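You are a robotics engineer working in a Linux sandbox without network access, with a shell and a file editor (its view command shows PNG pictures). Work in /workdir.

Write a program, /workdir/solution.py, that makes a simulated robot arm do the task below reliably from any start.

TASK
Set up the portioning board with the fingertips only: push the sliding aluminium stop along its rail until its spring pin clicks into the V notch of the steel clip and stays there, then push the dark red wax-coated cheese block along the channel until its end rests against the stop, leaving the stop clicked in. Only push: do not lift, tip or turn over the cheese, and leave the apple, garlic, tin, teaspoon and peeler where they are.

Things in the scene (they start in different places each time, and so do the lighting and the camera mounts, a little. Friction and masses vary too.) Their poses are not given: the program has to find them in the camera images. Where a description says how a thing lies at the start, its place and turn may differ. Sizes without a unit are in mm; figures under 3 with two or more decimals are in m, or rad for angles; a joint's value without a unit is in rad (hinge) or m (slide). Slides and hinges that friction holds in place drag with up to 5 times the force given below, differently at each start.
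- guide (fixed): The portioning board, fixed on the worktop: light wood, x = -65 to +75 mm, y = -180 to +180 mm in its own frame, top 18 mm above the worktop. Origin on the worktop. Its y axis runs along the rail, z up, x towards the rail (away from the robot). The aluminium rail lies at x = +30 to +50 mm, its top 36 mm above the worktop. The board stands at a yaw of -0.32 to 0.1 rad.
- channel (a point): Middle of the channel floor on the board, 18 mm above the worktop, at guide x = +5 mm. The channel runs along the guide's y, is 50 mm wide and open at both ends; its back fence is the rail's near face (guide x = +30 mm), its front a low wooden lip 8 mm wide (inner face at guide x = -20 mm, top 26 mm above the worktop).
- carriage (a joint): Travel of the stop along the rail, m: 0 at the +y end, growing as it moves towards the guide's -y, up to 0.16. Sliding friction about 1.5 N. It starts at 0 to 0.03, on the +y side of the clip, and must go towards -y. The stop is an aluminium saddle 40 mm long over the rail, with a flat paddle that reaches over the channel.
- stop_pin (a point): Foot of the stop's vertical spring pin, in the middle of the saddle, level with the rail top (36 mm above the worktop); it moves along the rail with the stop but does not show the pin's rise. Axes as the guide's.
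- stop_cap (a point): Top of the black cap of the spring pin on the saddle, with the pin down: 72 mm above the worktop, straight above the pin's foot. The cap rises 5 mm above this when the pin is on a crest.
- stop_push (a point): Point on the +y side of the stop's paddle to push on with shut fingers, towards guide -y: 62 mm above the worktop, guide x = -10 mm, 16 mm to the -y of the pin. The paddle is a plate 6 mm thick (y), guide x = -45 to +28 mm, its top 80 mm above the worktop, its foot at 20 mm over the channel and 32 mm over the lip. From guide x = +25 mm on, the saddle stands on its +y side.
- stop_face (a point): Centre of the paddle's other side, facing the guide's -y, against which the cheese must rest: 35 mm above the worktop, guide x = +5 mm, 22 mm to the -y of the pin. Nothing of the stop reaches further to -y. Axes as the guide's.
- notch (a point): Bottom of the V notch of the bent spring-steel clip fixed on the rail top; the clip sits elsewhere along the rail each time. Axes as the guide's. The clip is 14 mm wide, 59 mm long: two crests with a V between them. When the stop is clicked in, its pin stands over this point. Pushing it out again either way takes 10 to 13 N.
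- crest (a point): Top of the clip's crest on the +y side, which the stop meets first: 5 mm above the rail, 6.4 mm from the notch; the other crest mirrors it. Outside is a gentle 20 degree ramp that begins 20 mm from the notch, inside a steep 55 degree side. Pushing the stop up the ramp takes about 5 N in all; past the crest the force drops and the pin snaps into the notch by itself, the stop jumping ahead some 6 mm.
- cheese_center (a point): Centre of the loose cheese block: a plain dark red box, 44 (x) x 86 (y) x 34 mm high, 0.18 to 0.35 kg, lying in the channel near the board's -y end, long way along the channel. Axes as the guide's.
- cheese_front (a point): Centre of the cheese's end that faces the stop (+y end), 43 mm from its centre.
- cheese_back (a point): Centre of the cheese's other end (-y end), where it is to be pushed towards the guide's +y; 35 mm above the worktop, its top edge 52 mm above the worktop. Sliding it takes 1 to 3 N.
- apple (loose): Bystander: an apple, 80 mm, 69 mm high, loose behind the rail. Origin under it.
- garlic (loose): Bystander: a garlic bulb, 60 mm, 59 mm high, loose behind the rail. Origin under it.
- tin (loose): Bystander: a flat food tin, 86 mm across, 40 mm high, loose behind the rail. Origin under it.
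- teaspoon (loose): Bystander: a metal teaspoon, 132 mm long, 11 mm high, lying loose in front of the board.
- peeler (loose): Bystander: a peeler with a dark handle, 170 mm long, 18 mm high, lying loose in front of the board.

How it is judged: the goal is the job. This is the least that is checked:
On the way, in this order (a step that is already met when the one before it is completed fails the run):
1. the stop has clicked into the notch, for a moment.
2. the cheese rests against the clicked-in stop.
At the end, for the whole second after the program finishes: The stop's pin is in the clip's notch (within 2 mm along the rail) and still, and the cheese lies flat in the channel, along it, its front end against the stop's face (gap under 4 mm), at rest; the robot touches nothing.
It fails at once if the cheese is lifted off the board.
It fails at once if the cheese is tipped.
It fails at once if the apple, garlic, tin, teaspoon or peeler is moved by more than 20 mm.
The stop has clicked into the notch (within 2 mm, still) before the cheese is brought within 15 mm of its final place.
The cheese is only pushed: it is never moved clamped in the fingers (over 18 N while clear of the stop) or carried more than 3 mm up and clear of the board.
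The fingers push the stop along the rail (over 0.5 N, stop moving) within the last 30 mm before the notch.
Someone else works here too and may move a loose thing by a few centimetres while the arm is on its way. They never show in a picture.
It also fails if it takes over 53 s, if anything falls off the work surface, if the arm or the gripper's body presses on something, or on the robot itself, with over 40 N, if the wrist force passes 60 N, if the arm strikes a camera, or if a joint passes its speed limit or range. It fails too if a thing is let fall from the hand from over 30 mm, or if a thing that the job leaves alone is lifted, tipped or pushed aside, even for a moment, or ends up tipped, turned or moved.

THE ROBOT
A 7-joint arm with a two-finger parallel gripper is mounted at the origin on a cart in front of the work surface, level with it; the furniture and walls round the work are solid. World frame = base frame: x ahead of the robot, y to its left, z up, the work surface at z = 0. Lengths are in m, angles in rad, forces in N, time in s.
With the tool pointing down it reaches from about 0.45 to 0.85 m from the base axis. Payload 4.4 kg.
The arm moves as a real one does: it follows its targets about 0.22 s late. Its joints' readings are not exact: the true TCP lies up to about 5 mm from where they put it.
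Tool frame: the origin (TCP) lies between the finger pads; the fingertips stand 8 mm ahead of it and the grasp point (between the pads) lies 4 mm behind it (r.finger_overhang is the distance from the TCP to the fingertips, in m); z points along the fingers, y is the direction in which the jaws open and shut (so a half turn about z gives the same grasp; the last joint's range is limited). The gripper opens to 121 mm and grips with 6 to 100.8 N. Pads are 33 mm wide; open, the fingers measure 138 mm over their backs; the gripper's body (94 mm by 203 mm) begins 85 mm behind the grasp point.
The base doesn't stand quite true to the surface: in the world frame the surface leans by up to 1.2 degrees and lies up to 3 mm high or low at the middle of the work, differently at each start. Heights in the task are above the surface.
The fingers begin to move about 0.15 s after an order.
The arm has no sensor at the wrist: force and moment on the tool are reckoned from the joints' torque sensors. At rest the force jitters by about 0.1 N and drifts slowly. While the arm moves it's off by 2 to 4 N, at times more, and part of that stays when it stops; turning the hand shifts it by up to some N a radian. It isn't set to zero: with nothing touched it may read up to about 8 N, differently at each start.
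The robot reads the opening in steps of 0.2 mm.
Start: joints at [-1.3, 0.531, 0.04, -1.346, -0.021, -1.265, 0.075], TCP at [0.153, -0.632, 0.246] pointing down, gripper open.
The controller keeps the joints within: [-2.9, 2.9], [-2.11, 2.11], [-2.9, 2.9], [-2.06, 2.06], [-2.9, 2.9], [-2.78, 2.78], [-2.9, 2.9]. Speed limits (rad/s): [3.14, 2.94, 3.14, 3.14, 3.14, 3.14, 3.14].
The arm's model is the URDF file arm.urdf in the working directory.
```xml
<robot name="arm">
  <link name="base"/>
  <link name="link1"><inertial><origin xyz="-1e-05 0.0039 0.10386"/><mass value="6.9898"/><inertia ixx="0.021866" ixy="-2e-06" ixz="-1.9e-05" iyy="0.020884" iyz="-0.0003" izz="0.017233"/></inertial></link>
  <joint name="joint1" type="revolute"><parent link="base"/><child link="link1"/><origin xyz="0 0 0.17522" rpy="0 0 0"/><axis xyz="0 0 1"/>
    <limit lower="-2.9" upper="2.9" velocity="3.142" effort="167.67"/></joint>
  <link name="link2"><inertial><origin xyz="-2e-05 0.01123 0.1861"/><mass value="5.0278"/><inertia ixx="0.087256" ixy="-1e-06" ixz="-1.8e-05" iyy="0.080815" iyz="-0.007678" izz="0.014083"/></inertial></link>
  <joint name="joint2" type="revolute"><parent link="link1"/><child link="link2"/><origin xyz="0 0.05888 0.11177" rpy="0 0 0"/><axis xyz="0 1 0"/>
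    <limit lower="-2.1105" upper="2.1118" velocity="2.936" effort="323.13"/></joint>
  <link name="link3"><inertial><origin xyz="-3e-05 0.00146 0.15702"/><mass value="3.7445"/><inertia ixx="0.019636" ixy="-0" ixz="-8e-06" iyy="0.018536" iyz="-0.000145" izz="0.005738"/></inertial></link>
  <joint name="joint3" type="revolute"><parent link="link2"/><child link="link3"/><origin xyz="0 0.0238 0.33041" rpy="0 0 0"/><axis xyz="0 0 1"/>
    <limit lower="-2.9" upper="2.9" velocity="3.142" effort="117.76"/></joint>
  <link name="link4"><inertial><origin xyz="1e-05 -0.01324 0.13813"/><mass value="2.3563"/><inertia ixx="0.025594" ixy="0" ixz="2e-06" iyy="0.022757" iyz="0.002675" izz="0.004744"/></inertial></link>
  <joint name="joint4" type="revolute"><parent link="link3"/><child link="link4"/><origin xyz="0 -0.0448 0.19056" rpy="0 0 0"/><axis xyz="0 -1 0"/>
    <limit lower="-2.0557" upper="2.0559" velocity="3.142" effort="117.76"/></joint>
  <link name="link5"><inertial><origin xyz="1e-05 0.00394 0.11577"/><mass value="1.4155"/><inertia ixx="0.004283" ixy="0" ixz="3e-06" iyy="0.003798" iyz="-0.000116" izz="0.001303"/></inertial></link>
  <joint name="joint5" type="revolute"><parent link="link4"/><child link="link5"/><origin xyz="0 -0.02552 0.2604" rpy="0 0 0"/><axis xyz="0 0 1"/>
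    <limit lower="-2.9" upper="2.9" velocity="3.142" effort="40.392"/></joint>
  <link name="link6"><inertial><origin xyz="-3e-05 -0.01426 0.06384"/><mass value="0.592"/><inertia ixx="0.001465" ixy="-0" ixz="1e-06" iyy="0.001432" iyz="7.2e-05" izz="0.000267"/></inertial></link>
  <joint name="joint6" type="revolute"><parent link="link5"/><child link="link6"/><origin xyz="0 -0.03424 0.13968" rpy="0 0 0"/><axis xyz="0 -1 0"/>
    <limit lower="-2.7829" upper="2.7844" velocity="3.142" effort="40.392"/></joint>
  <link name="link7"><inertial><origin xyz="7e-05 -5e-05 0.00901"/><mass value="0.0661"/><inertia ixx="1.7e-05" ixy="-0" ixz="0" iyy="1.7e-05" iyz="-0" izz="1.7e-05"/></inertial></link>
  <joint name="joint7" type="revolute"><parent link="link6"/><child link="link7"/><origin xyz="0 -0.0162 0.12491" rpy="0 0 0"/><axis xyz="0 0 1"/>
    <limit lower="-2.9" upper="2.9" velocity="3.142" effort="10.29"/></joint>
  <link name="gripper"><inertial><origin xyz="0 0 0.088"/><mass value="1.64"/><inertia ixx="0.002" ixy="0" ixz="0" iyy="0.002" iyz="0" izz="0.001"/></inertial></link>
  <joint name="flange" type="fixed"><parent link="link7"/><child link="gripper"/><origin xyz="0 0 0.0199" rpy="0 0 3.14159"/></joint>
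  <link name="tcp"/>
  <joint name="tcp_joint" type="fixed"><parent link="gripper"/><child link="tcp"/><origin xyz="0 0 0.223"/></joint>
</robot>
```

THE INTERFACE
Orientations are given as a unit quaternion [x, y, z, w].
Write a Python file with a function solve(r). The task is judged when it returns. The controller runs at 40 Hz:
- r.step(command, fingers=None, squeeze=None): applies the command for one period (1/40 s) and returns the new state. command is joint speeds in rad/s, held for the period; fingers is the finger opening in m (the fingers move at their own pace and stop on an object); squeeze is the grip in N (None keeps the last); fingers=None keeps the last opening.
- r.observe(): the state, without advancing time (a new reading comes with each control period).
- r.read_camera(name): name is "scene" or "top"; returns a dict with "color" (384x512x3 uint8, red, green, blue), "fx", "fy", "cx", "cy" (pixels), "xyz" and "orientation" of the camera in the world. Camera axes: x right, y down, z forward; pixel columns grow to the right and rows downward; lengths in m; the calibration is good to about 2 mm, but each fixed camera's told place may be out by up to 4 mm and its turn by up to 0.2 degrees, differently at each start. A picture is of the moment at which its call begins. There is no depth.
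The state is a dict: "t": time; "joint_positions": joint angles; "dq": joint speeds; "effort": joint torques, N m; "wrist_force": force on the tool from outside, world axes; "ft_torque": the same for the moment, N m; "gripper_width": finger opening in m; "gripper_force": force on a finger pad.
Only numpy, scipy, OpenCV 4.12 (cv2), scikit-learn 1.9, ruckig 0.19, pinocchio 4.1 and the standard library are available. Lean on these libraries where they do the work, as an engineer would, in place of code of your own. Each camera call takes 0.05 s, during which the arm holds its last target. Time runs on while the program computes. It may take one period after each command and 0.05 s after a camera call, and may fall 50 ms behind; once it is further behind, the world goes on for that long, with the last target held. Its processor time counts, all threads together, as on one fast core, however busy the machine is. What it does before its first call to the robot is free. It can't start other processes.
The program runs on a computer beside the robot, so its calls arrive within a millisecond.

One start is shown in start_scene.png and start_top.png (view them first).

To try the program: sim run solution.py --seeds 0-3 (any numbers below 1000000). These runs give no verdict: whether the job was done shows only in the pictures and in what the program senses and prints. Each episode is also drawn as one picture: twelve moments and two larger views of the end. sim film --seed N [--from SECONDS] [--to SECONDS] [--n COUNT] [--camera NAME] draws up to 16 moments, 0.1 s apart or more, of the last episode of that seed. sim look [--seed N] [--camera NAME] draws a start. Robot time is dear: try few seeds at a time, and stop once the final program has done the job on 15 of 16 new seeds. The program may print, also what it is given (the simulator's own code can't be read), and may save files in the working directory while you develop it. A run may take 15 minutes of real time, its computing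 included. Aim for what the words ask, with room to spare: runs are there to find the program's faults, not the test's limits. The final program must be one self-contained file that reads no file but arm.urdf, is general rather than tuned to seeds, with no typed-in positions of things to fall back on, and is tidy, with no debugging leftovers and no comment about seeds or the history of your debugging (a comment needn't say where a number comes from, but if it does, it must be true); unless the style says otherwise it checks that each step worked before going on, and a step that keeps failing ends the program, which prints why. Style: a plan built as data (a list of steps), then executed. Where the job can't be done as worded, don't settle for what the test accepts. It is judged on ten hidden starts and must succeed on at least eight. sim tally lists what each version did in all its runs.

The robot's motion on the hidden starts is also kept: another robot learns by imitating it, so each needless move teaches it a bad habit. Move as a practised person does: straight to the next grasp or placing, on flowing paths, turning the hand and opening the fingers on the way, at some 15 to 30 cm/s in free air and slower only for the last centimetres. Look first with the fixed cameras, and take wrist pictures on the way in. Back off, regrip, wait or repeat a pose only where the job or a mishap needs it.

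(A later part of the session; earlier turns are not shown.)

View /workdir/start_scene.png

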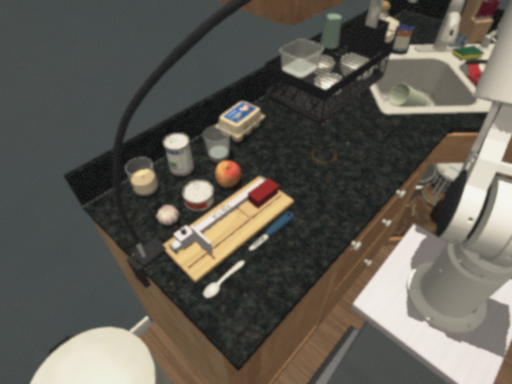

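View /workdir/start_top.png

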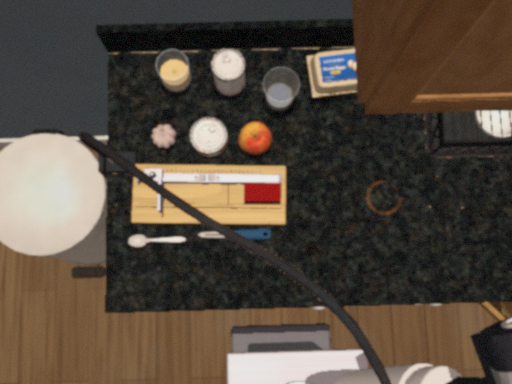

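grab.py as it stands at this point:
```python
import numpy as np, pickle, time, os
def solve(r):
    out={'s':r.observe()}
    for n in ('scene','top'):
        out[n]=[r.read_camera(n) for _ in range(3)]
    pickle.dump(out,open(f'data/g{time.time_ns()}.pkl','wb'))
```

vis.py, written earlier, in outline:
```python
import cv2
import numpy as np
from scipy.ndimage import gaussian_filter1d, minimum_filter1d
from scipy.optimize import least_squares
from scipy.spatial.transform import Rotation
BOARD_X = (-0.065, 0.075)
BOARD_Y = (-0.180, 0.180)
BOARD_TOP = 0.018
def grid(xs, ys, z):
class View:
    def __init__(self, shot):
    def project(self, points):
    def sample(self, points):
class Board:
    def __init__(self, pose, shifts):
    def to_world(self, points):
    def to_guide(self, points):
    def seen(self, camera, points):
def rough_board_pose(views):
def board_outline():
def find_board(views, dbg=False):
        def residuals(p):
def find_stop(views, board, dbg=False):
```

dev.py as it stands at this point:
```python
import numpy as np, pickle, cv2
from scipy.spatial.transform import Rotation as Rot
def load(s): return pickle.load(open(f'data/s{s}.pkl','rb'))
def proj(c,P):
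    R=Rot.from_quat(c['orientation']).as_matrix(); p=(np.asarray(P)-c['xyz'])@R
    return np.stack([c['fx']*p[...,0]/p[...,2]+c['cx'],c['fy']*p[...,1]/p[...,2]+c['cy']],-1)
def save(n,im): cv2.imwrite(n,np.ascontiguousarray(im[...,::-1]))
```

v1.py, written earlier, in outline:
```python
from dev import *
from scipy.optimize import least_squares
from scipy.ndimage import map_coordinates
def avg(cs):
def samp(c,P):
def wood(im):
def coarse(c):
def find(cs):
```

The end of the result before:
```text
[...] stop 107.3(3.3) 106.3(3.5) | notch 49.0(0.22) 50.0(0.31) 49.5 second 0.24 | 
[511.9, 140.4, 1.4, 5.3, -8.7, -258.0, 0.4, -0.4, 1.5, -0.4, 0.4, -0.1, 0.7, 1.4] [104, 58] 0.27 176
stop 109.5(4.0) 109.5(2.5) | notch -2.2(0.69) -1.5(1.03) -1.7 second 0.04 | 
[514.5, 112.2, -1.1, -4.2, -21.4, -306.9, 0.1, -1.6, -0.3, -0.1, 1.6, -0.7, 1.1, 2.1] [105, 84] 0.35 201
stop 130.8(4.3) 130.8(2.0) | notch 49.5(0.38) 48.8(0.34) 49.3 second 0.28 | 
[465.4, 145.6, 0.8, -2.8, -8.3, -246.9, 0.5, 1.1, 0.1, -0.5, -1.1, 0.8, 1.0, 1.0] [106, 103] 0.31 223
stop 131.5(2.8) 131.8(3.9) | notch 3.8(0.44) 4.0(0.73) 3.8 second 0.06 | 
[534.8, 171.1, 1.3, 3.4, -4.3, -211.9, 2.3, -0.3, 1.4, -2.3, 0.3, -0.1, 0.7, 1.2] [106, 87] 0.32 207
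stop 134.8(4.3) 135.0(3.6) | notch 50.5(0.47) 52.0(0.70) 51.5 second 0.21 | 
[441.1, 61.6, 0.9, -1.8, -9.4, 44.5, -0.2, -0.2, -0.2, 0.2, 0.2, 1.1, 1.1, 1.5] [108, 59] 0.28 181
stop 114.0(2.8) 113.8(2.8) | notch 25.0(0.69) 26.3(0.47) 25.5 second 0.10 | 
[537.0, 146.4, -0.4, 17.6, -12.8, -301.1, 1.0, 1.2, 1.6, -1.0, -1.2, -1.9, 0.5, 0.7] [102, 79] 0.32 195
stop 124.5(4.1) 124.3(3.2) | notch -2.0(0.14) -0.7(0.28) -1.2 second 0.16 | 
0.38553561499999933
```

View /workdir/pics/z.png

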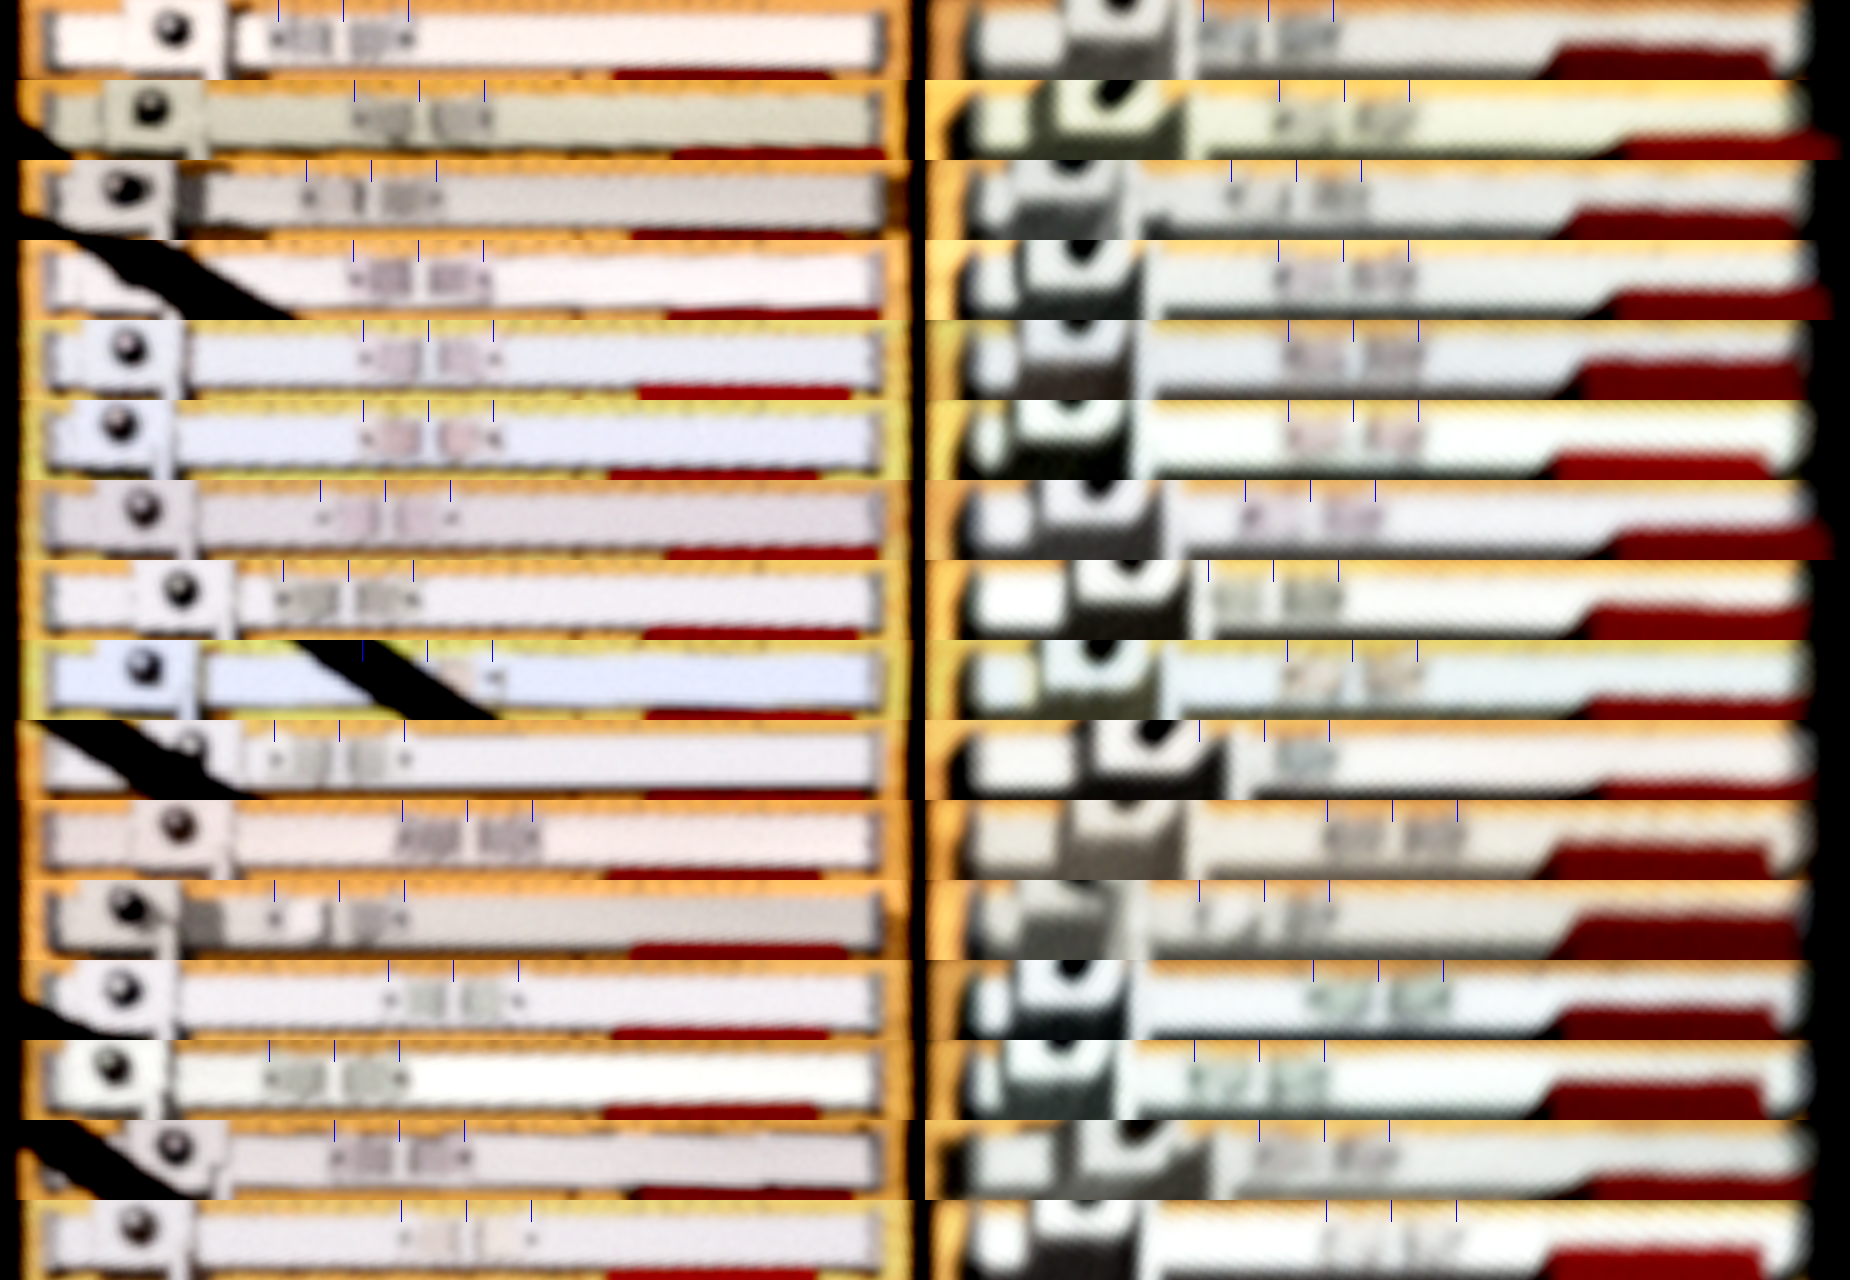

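```bash
cd /workdir; sim run grab.py --seeds 13 --film; rm data/g*; ls pics; sim film --seed 13 --n 1 --camera x
```

```text
seed 13: ran (1.6 s)
  peaks (forces smoothed over 0.04 s; joint_speed as a share of its limit): {'wrist_N': 0.02, 'joint_speed': 0.0}
1 run
all_scene.png
all_top.png
look_1.png
rect0.png
rect1.png
rect2.png
rect3.png
z.png
refused: cameras: scene, top
```

```bash
cd /workdir; cat > g2.py <<'E'
from vis import *
from dev import load,save
from v1 import avg
vs=[[View(avg(load(s)[n])) for n in('top','scene')] for s in range(16)]
print(np.round([v[0].position for v in vs],3).T, np.round([v[1].position for v in vs],3).T)
ims=[]
for z in (0.1,.3,.45,.55,.65,.8,.95,1.1):
    k=(1.37-z)/1.37
    G=grid(.28+k*np.linspace(.65,-.22,330),.1+k*np.linspace(.55,-.45,380),z)
    ims.append(np.mean([v[0].sample(G) for v in vs],0))
save('pics/z.png',(np.vstack([np.hstack(ims[:4]),np.hstack(ims[4:])])*1.8).clip(0,255).astype(np.uint8))
E
python g2.py
```

View /workdir/pics/z.png

```text
[[0.279 0.303 0.26  0.253 0.298 0.256 0.284 0.269 0.264 0.271 0.287 0.247
  0.243 0.296 0.243 0.253]
 [0.102 0.108 0.08  0.091 0.109 0.081 0.081 0.094 0.115 0.109 0.092 0.113
  0.11  0.083 0.109 0.069]
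 [1.367 1.365 1.387 1.376 1.365 1.388 1.394 1.357 1.38  1.387 1.396 1.354
  1.389 1.369 1.356 1.354]] [[0.076 0.103 0.069 0.066 0.096 0.082 0.104 0.056 0.065 0.084 0.073 0.058
  0.083 0.09  0.075 0.055]
 [0.544 0.571 0.54  0.557 0.576 0.566 0.576 0.545 0.572 0.589 0.566 0.58
  0.573 0.565 0.572 0.554]
 [0.746 0.749 0.753 0.745 0.769 0.748 0.774 0.741 0.762 0.741 0.749 0.751
  0.747 0.749 0.731 0.74 ]]
```

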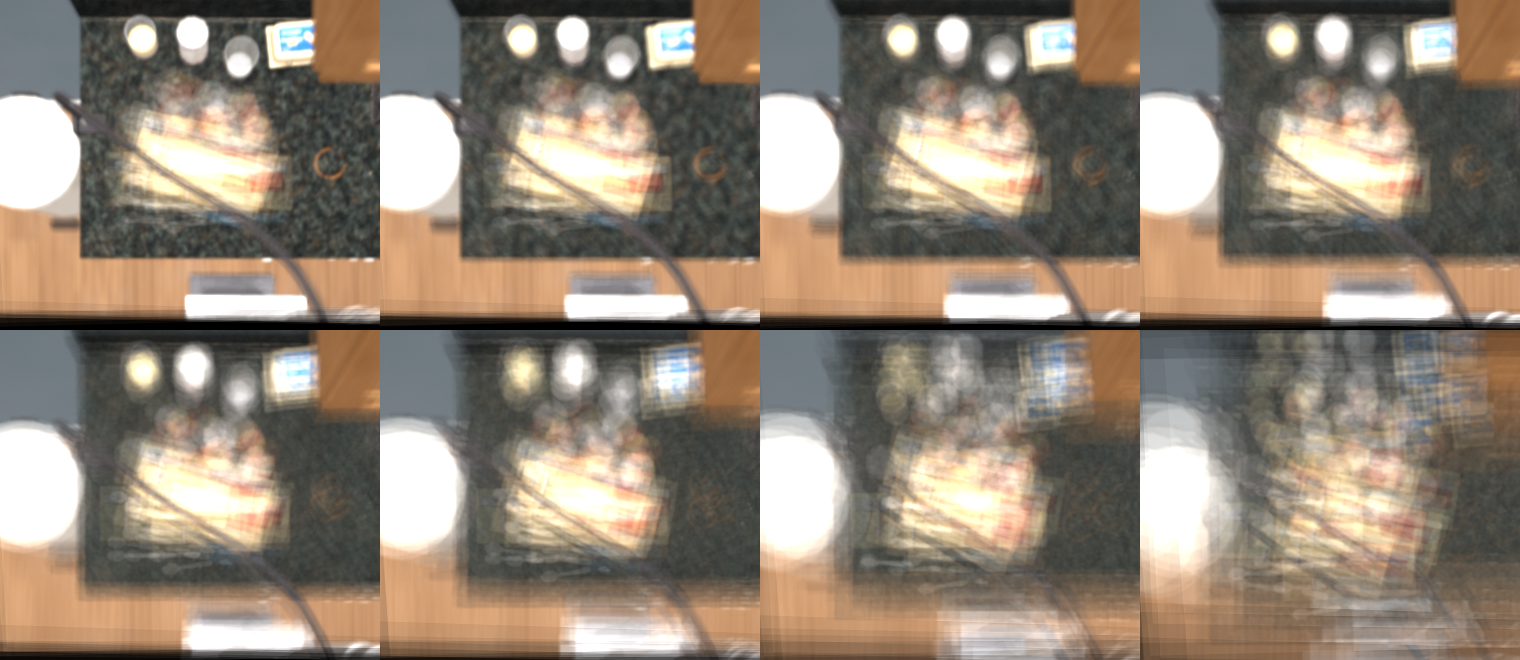

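```bash
cd /workdir; cat > mot.py <<'E'
import numpy as np, pinocchio as pin
from scipy.spatial.transform import Rotation, Slerp
DT=0.025
class Arm:
    def __init__(self, r):
        self.model = pin.buildModelFromUrdf("arm.urdf"); self.data = self.model.createData()
        self.tcp = self.model.getFrameId("tcp")
        self.r = r; self.state = r.observe(); self.q = np.array(self.state["joint_positions"]); self.log=[]
    def pose(self, q):
        pin.framesForwardKinematics(self.model, self.data, q)
        return self.data.oMf[self.tcp].copy()
    def ik(self, q, position, rotation):
        q=q.copy()
        for _ in range(3):
            now = self.pose(q)
            e = np.r_[position - now.translation, pin.log3(rotation @ now.rotation.T)]
            J = pin.computeFrameJacobian(self.model, self.data, q, self.tcp, pin.LOCAL_WORLD_ALIGNED)
            free=[0,1,3,4,5,6]
            q[free] += np.linalg.solve(J[:,free], e)
        return q
    def step(self, position, rotation):
        q = self.ik(self.q, position, rotation)
        self.state = self.r.step((q - self.q) / DT, fingers=0.0, squeeze=20); self.q = q
        s=self.state
        self.log.append(np.r_[s['t'],position,self.pose(s['joint_positions']).translation,s['wrist_force'],s['ft_torque'],q,s['joint_positions'],s['gripper_width']])
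E
cat > e1.py <<'E'
E
cat vis.py mot.py > e1.py; cat >> e1.py <<'E'
import pickle
def solve(r):
    a=Arm(r); vs=[View(r.read_camera(n)) for n in('top','scene')]
    b=find_board(vs); p=find_stop(vs,b); n=find_notch(vs,b,p); print(p,n,r.observe()['t'])
    R=b.rotation@Rotation.from_euler('y',0.1).as_matrix()@np.array([[0,-1,0],[-1,0,0],[0,0,-1.]])
    s=a.pose(a.q); pics=[]
    def snap(): pics.append({n:r.read_camera(n) for n in('top','scene')})
    def line(p0,p1,T,R0=R,via=None):
        sl=Slerp([0,1],Rotation.from_matrix([R0,R]))
        via=(p0+p1)/2 if via is None else via
        for u in np.linspace(0,1,int(T/DT)):
            u=u**3*(10-15*u+6*u*u); a.step((1-u)**2*p0+2*u*(1-u)*via+u*u*p1,sl(u).as_matrix())
        for _ in range(16): a.step(p1,R)
    W=lambda y,z: b.to_world([-.01,y,z])
    y0=p-.016+.0165+.02
    line(s.translation,W(y0,.13),5,s.rotation,np.array([.5,-.35,.22])); snap()
    line(W(y0,.13),W(y0,.063),1.2); snap()
    y=y0; k0=len(a.log)
    while y>n-.016+.0165-.008:
        y-=DT*(.03 if y>n+.035 else .012); a.step(W(y,.063),R)
    for _ in range(30): a.step(W(y,.063),R)
    snap(); line(W(y,.063),W(y+.015,.063),.8); snap()
    pickle.dump(dict(log=np.array(a.log),pics=pics,o=b.origin,R=b.rotation,p=p,n=n,k0=k0),open('data/e1.pkl','wb'))
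E
sim run e1.py --seeds 13; ls pics
```

```text
seed 13: ran (16.77 s, 0.22 s of it while the program computed)
  peaks (forces smoothed over 0.04 s; joint_speed as a share of its limit): {'wrist_N': 10.61, 'joint_speed': 0.3}
  printed:
    0.13500000000000015 0.05175000000000013 0.3167
seed 13 drawn, picture: /workdir/pics/film_20_13.png
1 run
all_scene.png
all_top.png
film_20_13.png
look_1.png
rect0.png
rect1.png
rect2.png
rect3.png
z.png
```

View /workdir/pics/film_20_13.png

```bash
cd /workdir; python -c "import matplotlib" ; cat >> dev.py <<'E'
def plot(series,w=900,h=260,title=''):
    im=np.full((h,w,3),255,np.uint8); X=np.concatenate([s[0] for s in series]);Y=np.concatenate([s[1] for s in series])
    x0,x1,y0,y1=X.min(),X.max(),Y.min()-.1,Y.max()+.1
    f=lambda x,y:np.stack([40+(np.asarray(x)-x0)/(x1-x0)*(w-50),h-20-(np.asarray(y)-y0)/(y1-y0)*(h-35)],-1).astype(np.int32)
    def ticks(a,b):
        st=min(s for s in(.1,.2,.5,1,2,5,10,20,50,100,200) if (b-a)/s<16); return np.arange(np.ceil(a/st)*st,b,st)
    for t in ticks(x0,x1): cv2.line(im,f(t,y0),f(t,y1),(225,)*3); cv2.putText(im,f'{t:.4g}',f(t,y0)+[-8,14],0,.35,(0,0,0))
    for t in ticks(y0,y1): cv2.line(im,f(x0,t),f(x1,t),(225,)*3); cv2.putText(im,f'{t:.3g}',f(x0,t)+[-35,4],0,.35,(0,0,0))
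    for s,c in zip(series,[(220,0,0),(0,150,0),(0,0,220),(0,0,0),(200,120,0)]*9): cv2.polylines(im,[f(*s)],False,c,1,cv2.LINE_AA)
    cv2.putText(im,title,(50,12),0,.45,(0,0,0)); return im
E
python - <<'E'
from dev import *
d=pickle.load(open('data/e1.pkl','rb')); L=d['log']; R=d['R']; t=L[:,0]
c=(L[:,1:4]-d['o'])@R*1e3; m=(L[:,4:7]-d['o'])@R*1e3; F=L[:,7:10]@R; k=d['k0']
a=[plot([(t,F[:,i]) for i in range(3)],title='F'),plot([(t[k:],(c-m)[k:,i]) for i in range(3)],title='lag'),plot([(m[k:,1]-d['n']*1e3,F[k:,1])],title='Fy vs y-notch'),plot([(t[k:],L[k:,10:13]@R[:,i]) for i in range(3)],title='M')]
save('pics/z.png',np.vstack([np.hstack(a[:2]),np.hstack(a[2:])]))
z=lambda im:cv2.resize(im,None,fx=1.8,fy=1.8,interpolation=cv2.INTER_CUBIC)
save('pics/z2.png',np.vstack([np.hstack([z(d['pics'][i][n]['color']) for n in('top','scene')]) for i in(1,3)]))
E
```

View /workdir/pics/z.png

View /workdir/pics/z2.png

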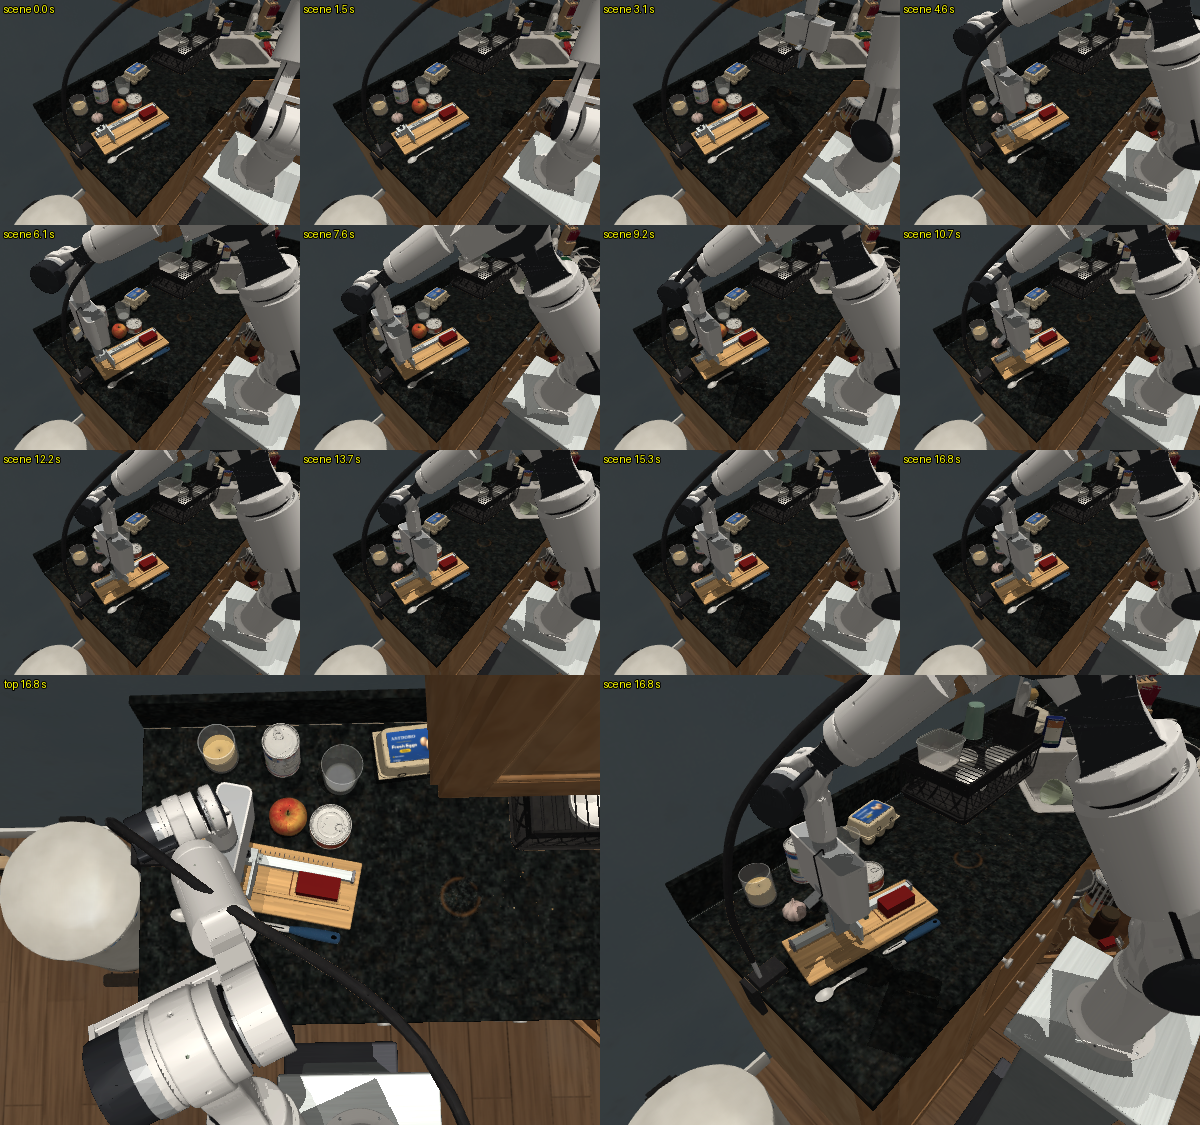

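```text
Traceback (most recent call last):
  File "<string>", line 1, in <module>
    import matplotlib
ModuleNotFoundError: No module named 'matplotlib'
```

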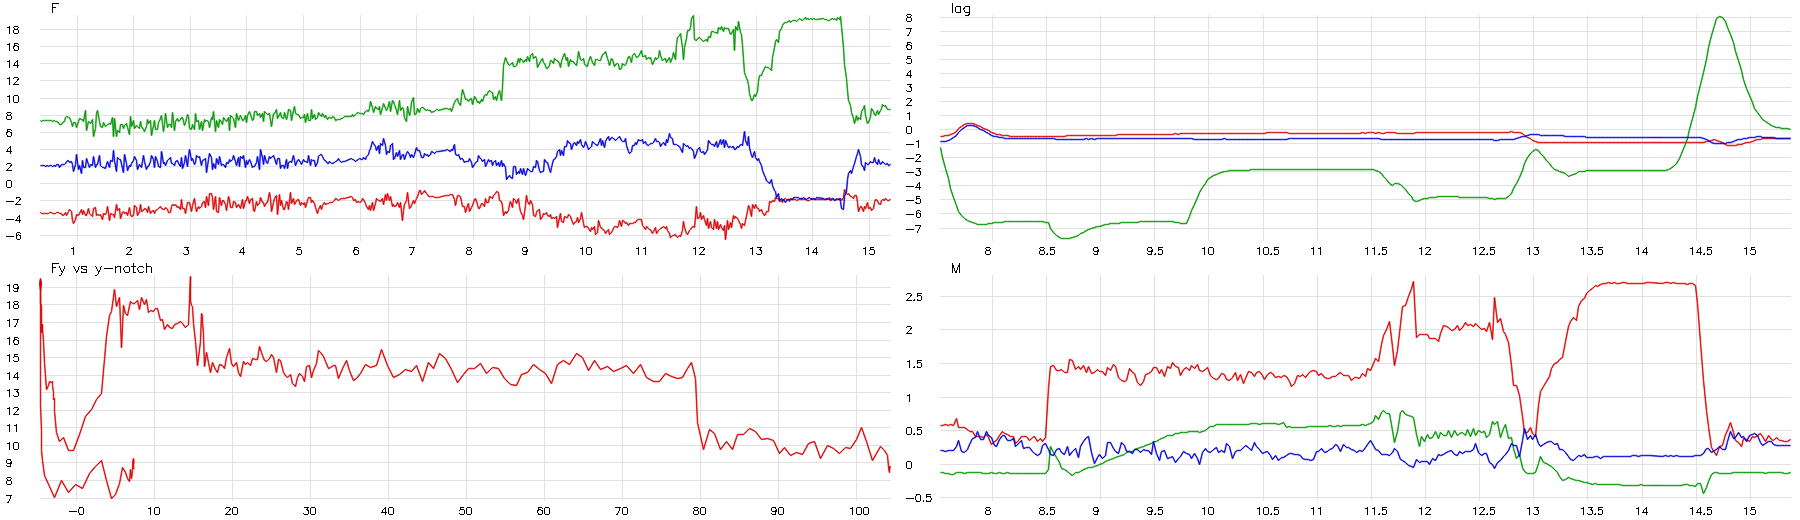

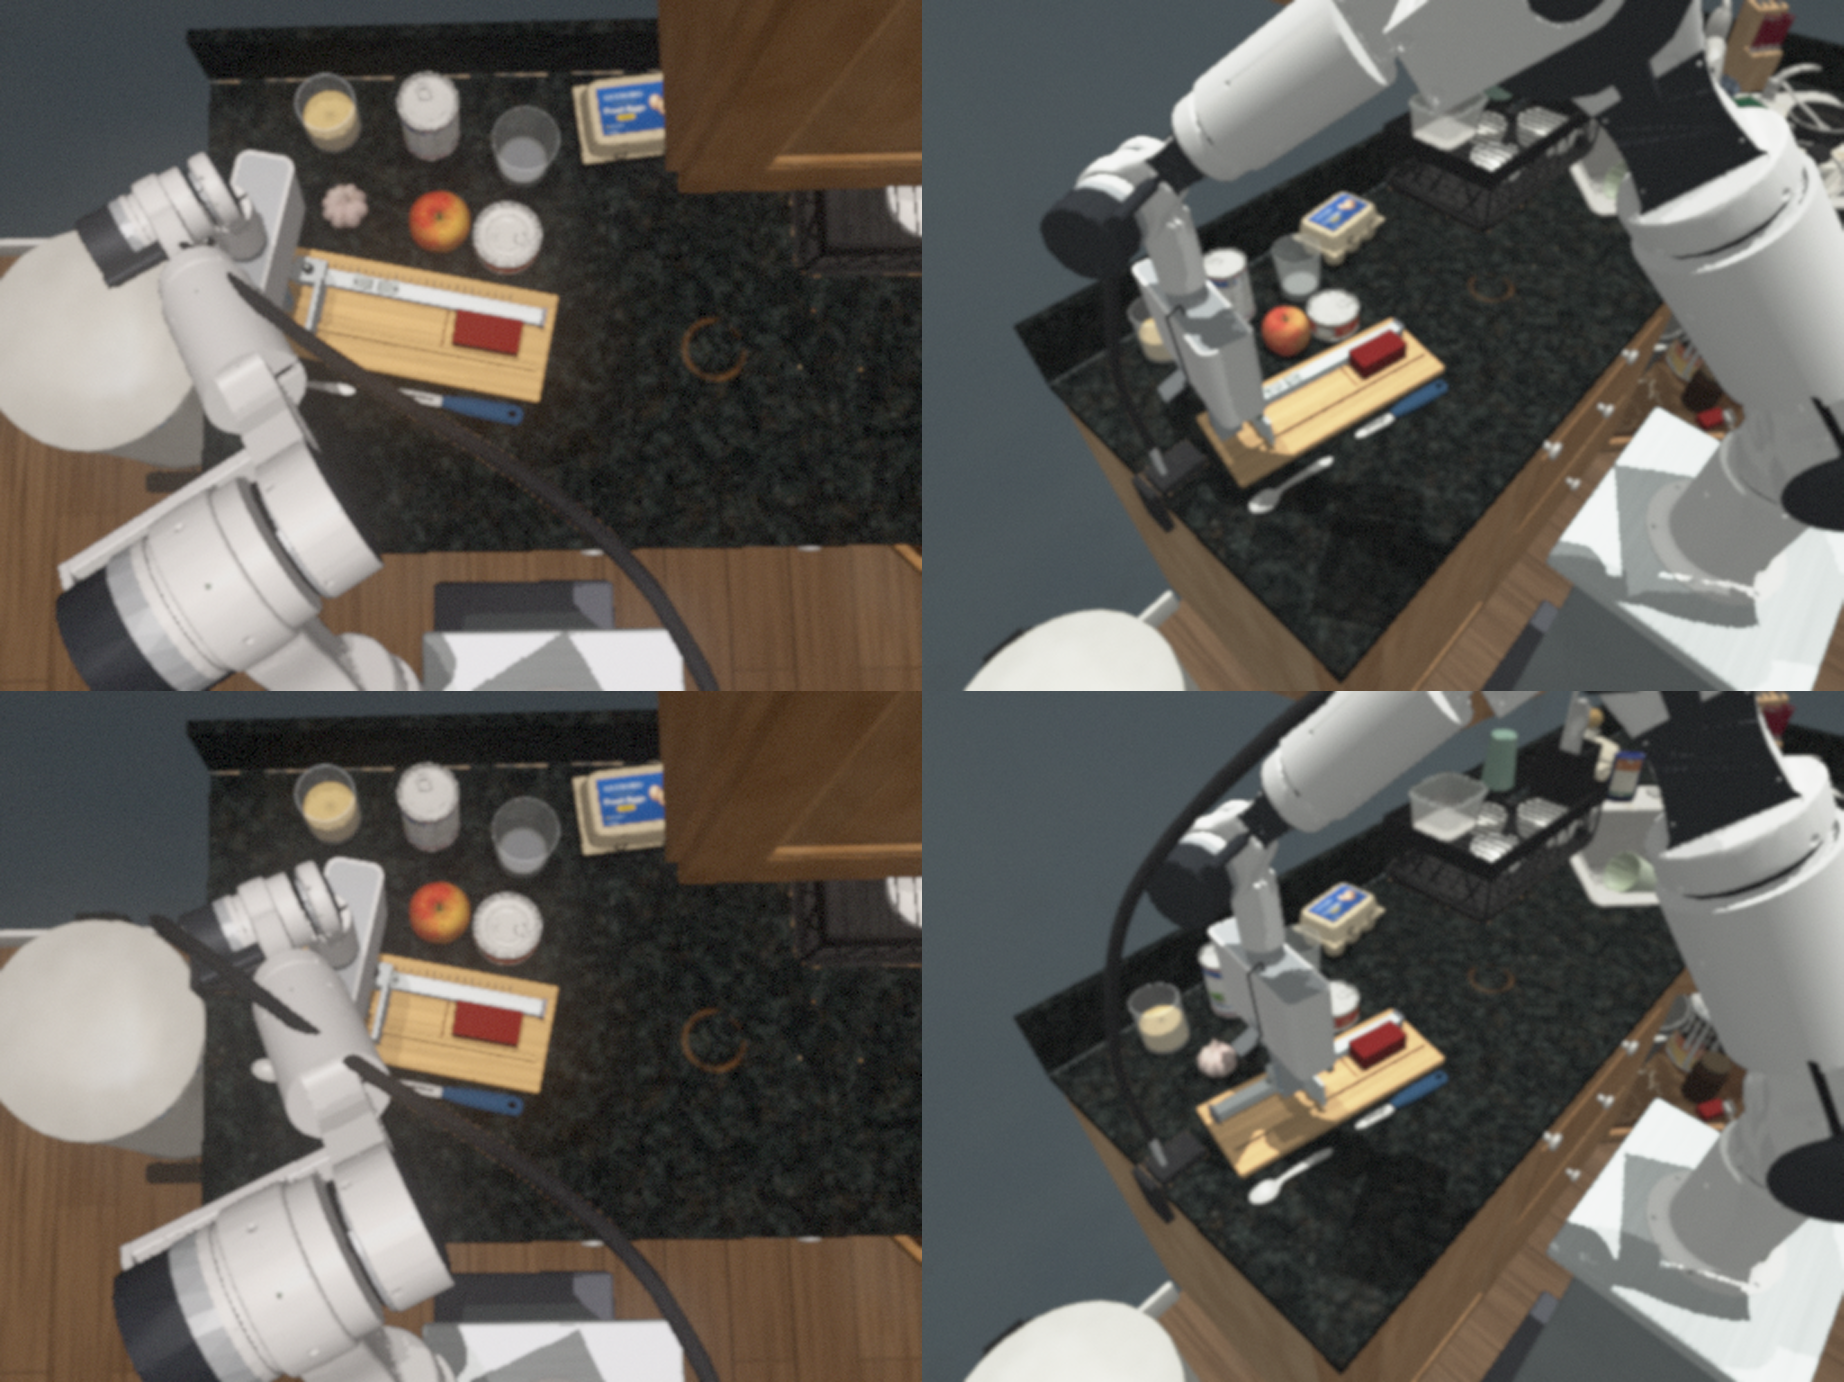

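```bash
cd /workdir; python - <<'E'
from dev import *
from v1 import avg
z=lambda im:cv2.resize(im,None,fx=4,fy=4,interpolation=cv2.INTER_CUBIC)
ims=[]
for s in(2,11):
    d=load(s); ims.append(np.hstack([z(avg(d['top'])['color'][0:140,330:512]),z(avg(d['scene'])['color'][0:140,200:400])]))
save('pics/z.png',(np.vstack(ims)*1.5).clip(0,255).astype(np.uint8))
E
sim film --seed 13 --from 2.6 --to 3.8 --n 4 --camera top
```

View /workdir/pics/z.png

```text
picture: /workdir/pics/part_0_13.png
```

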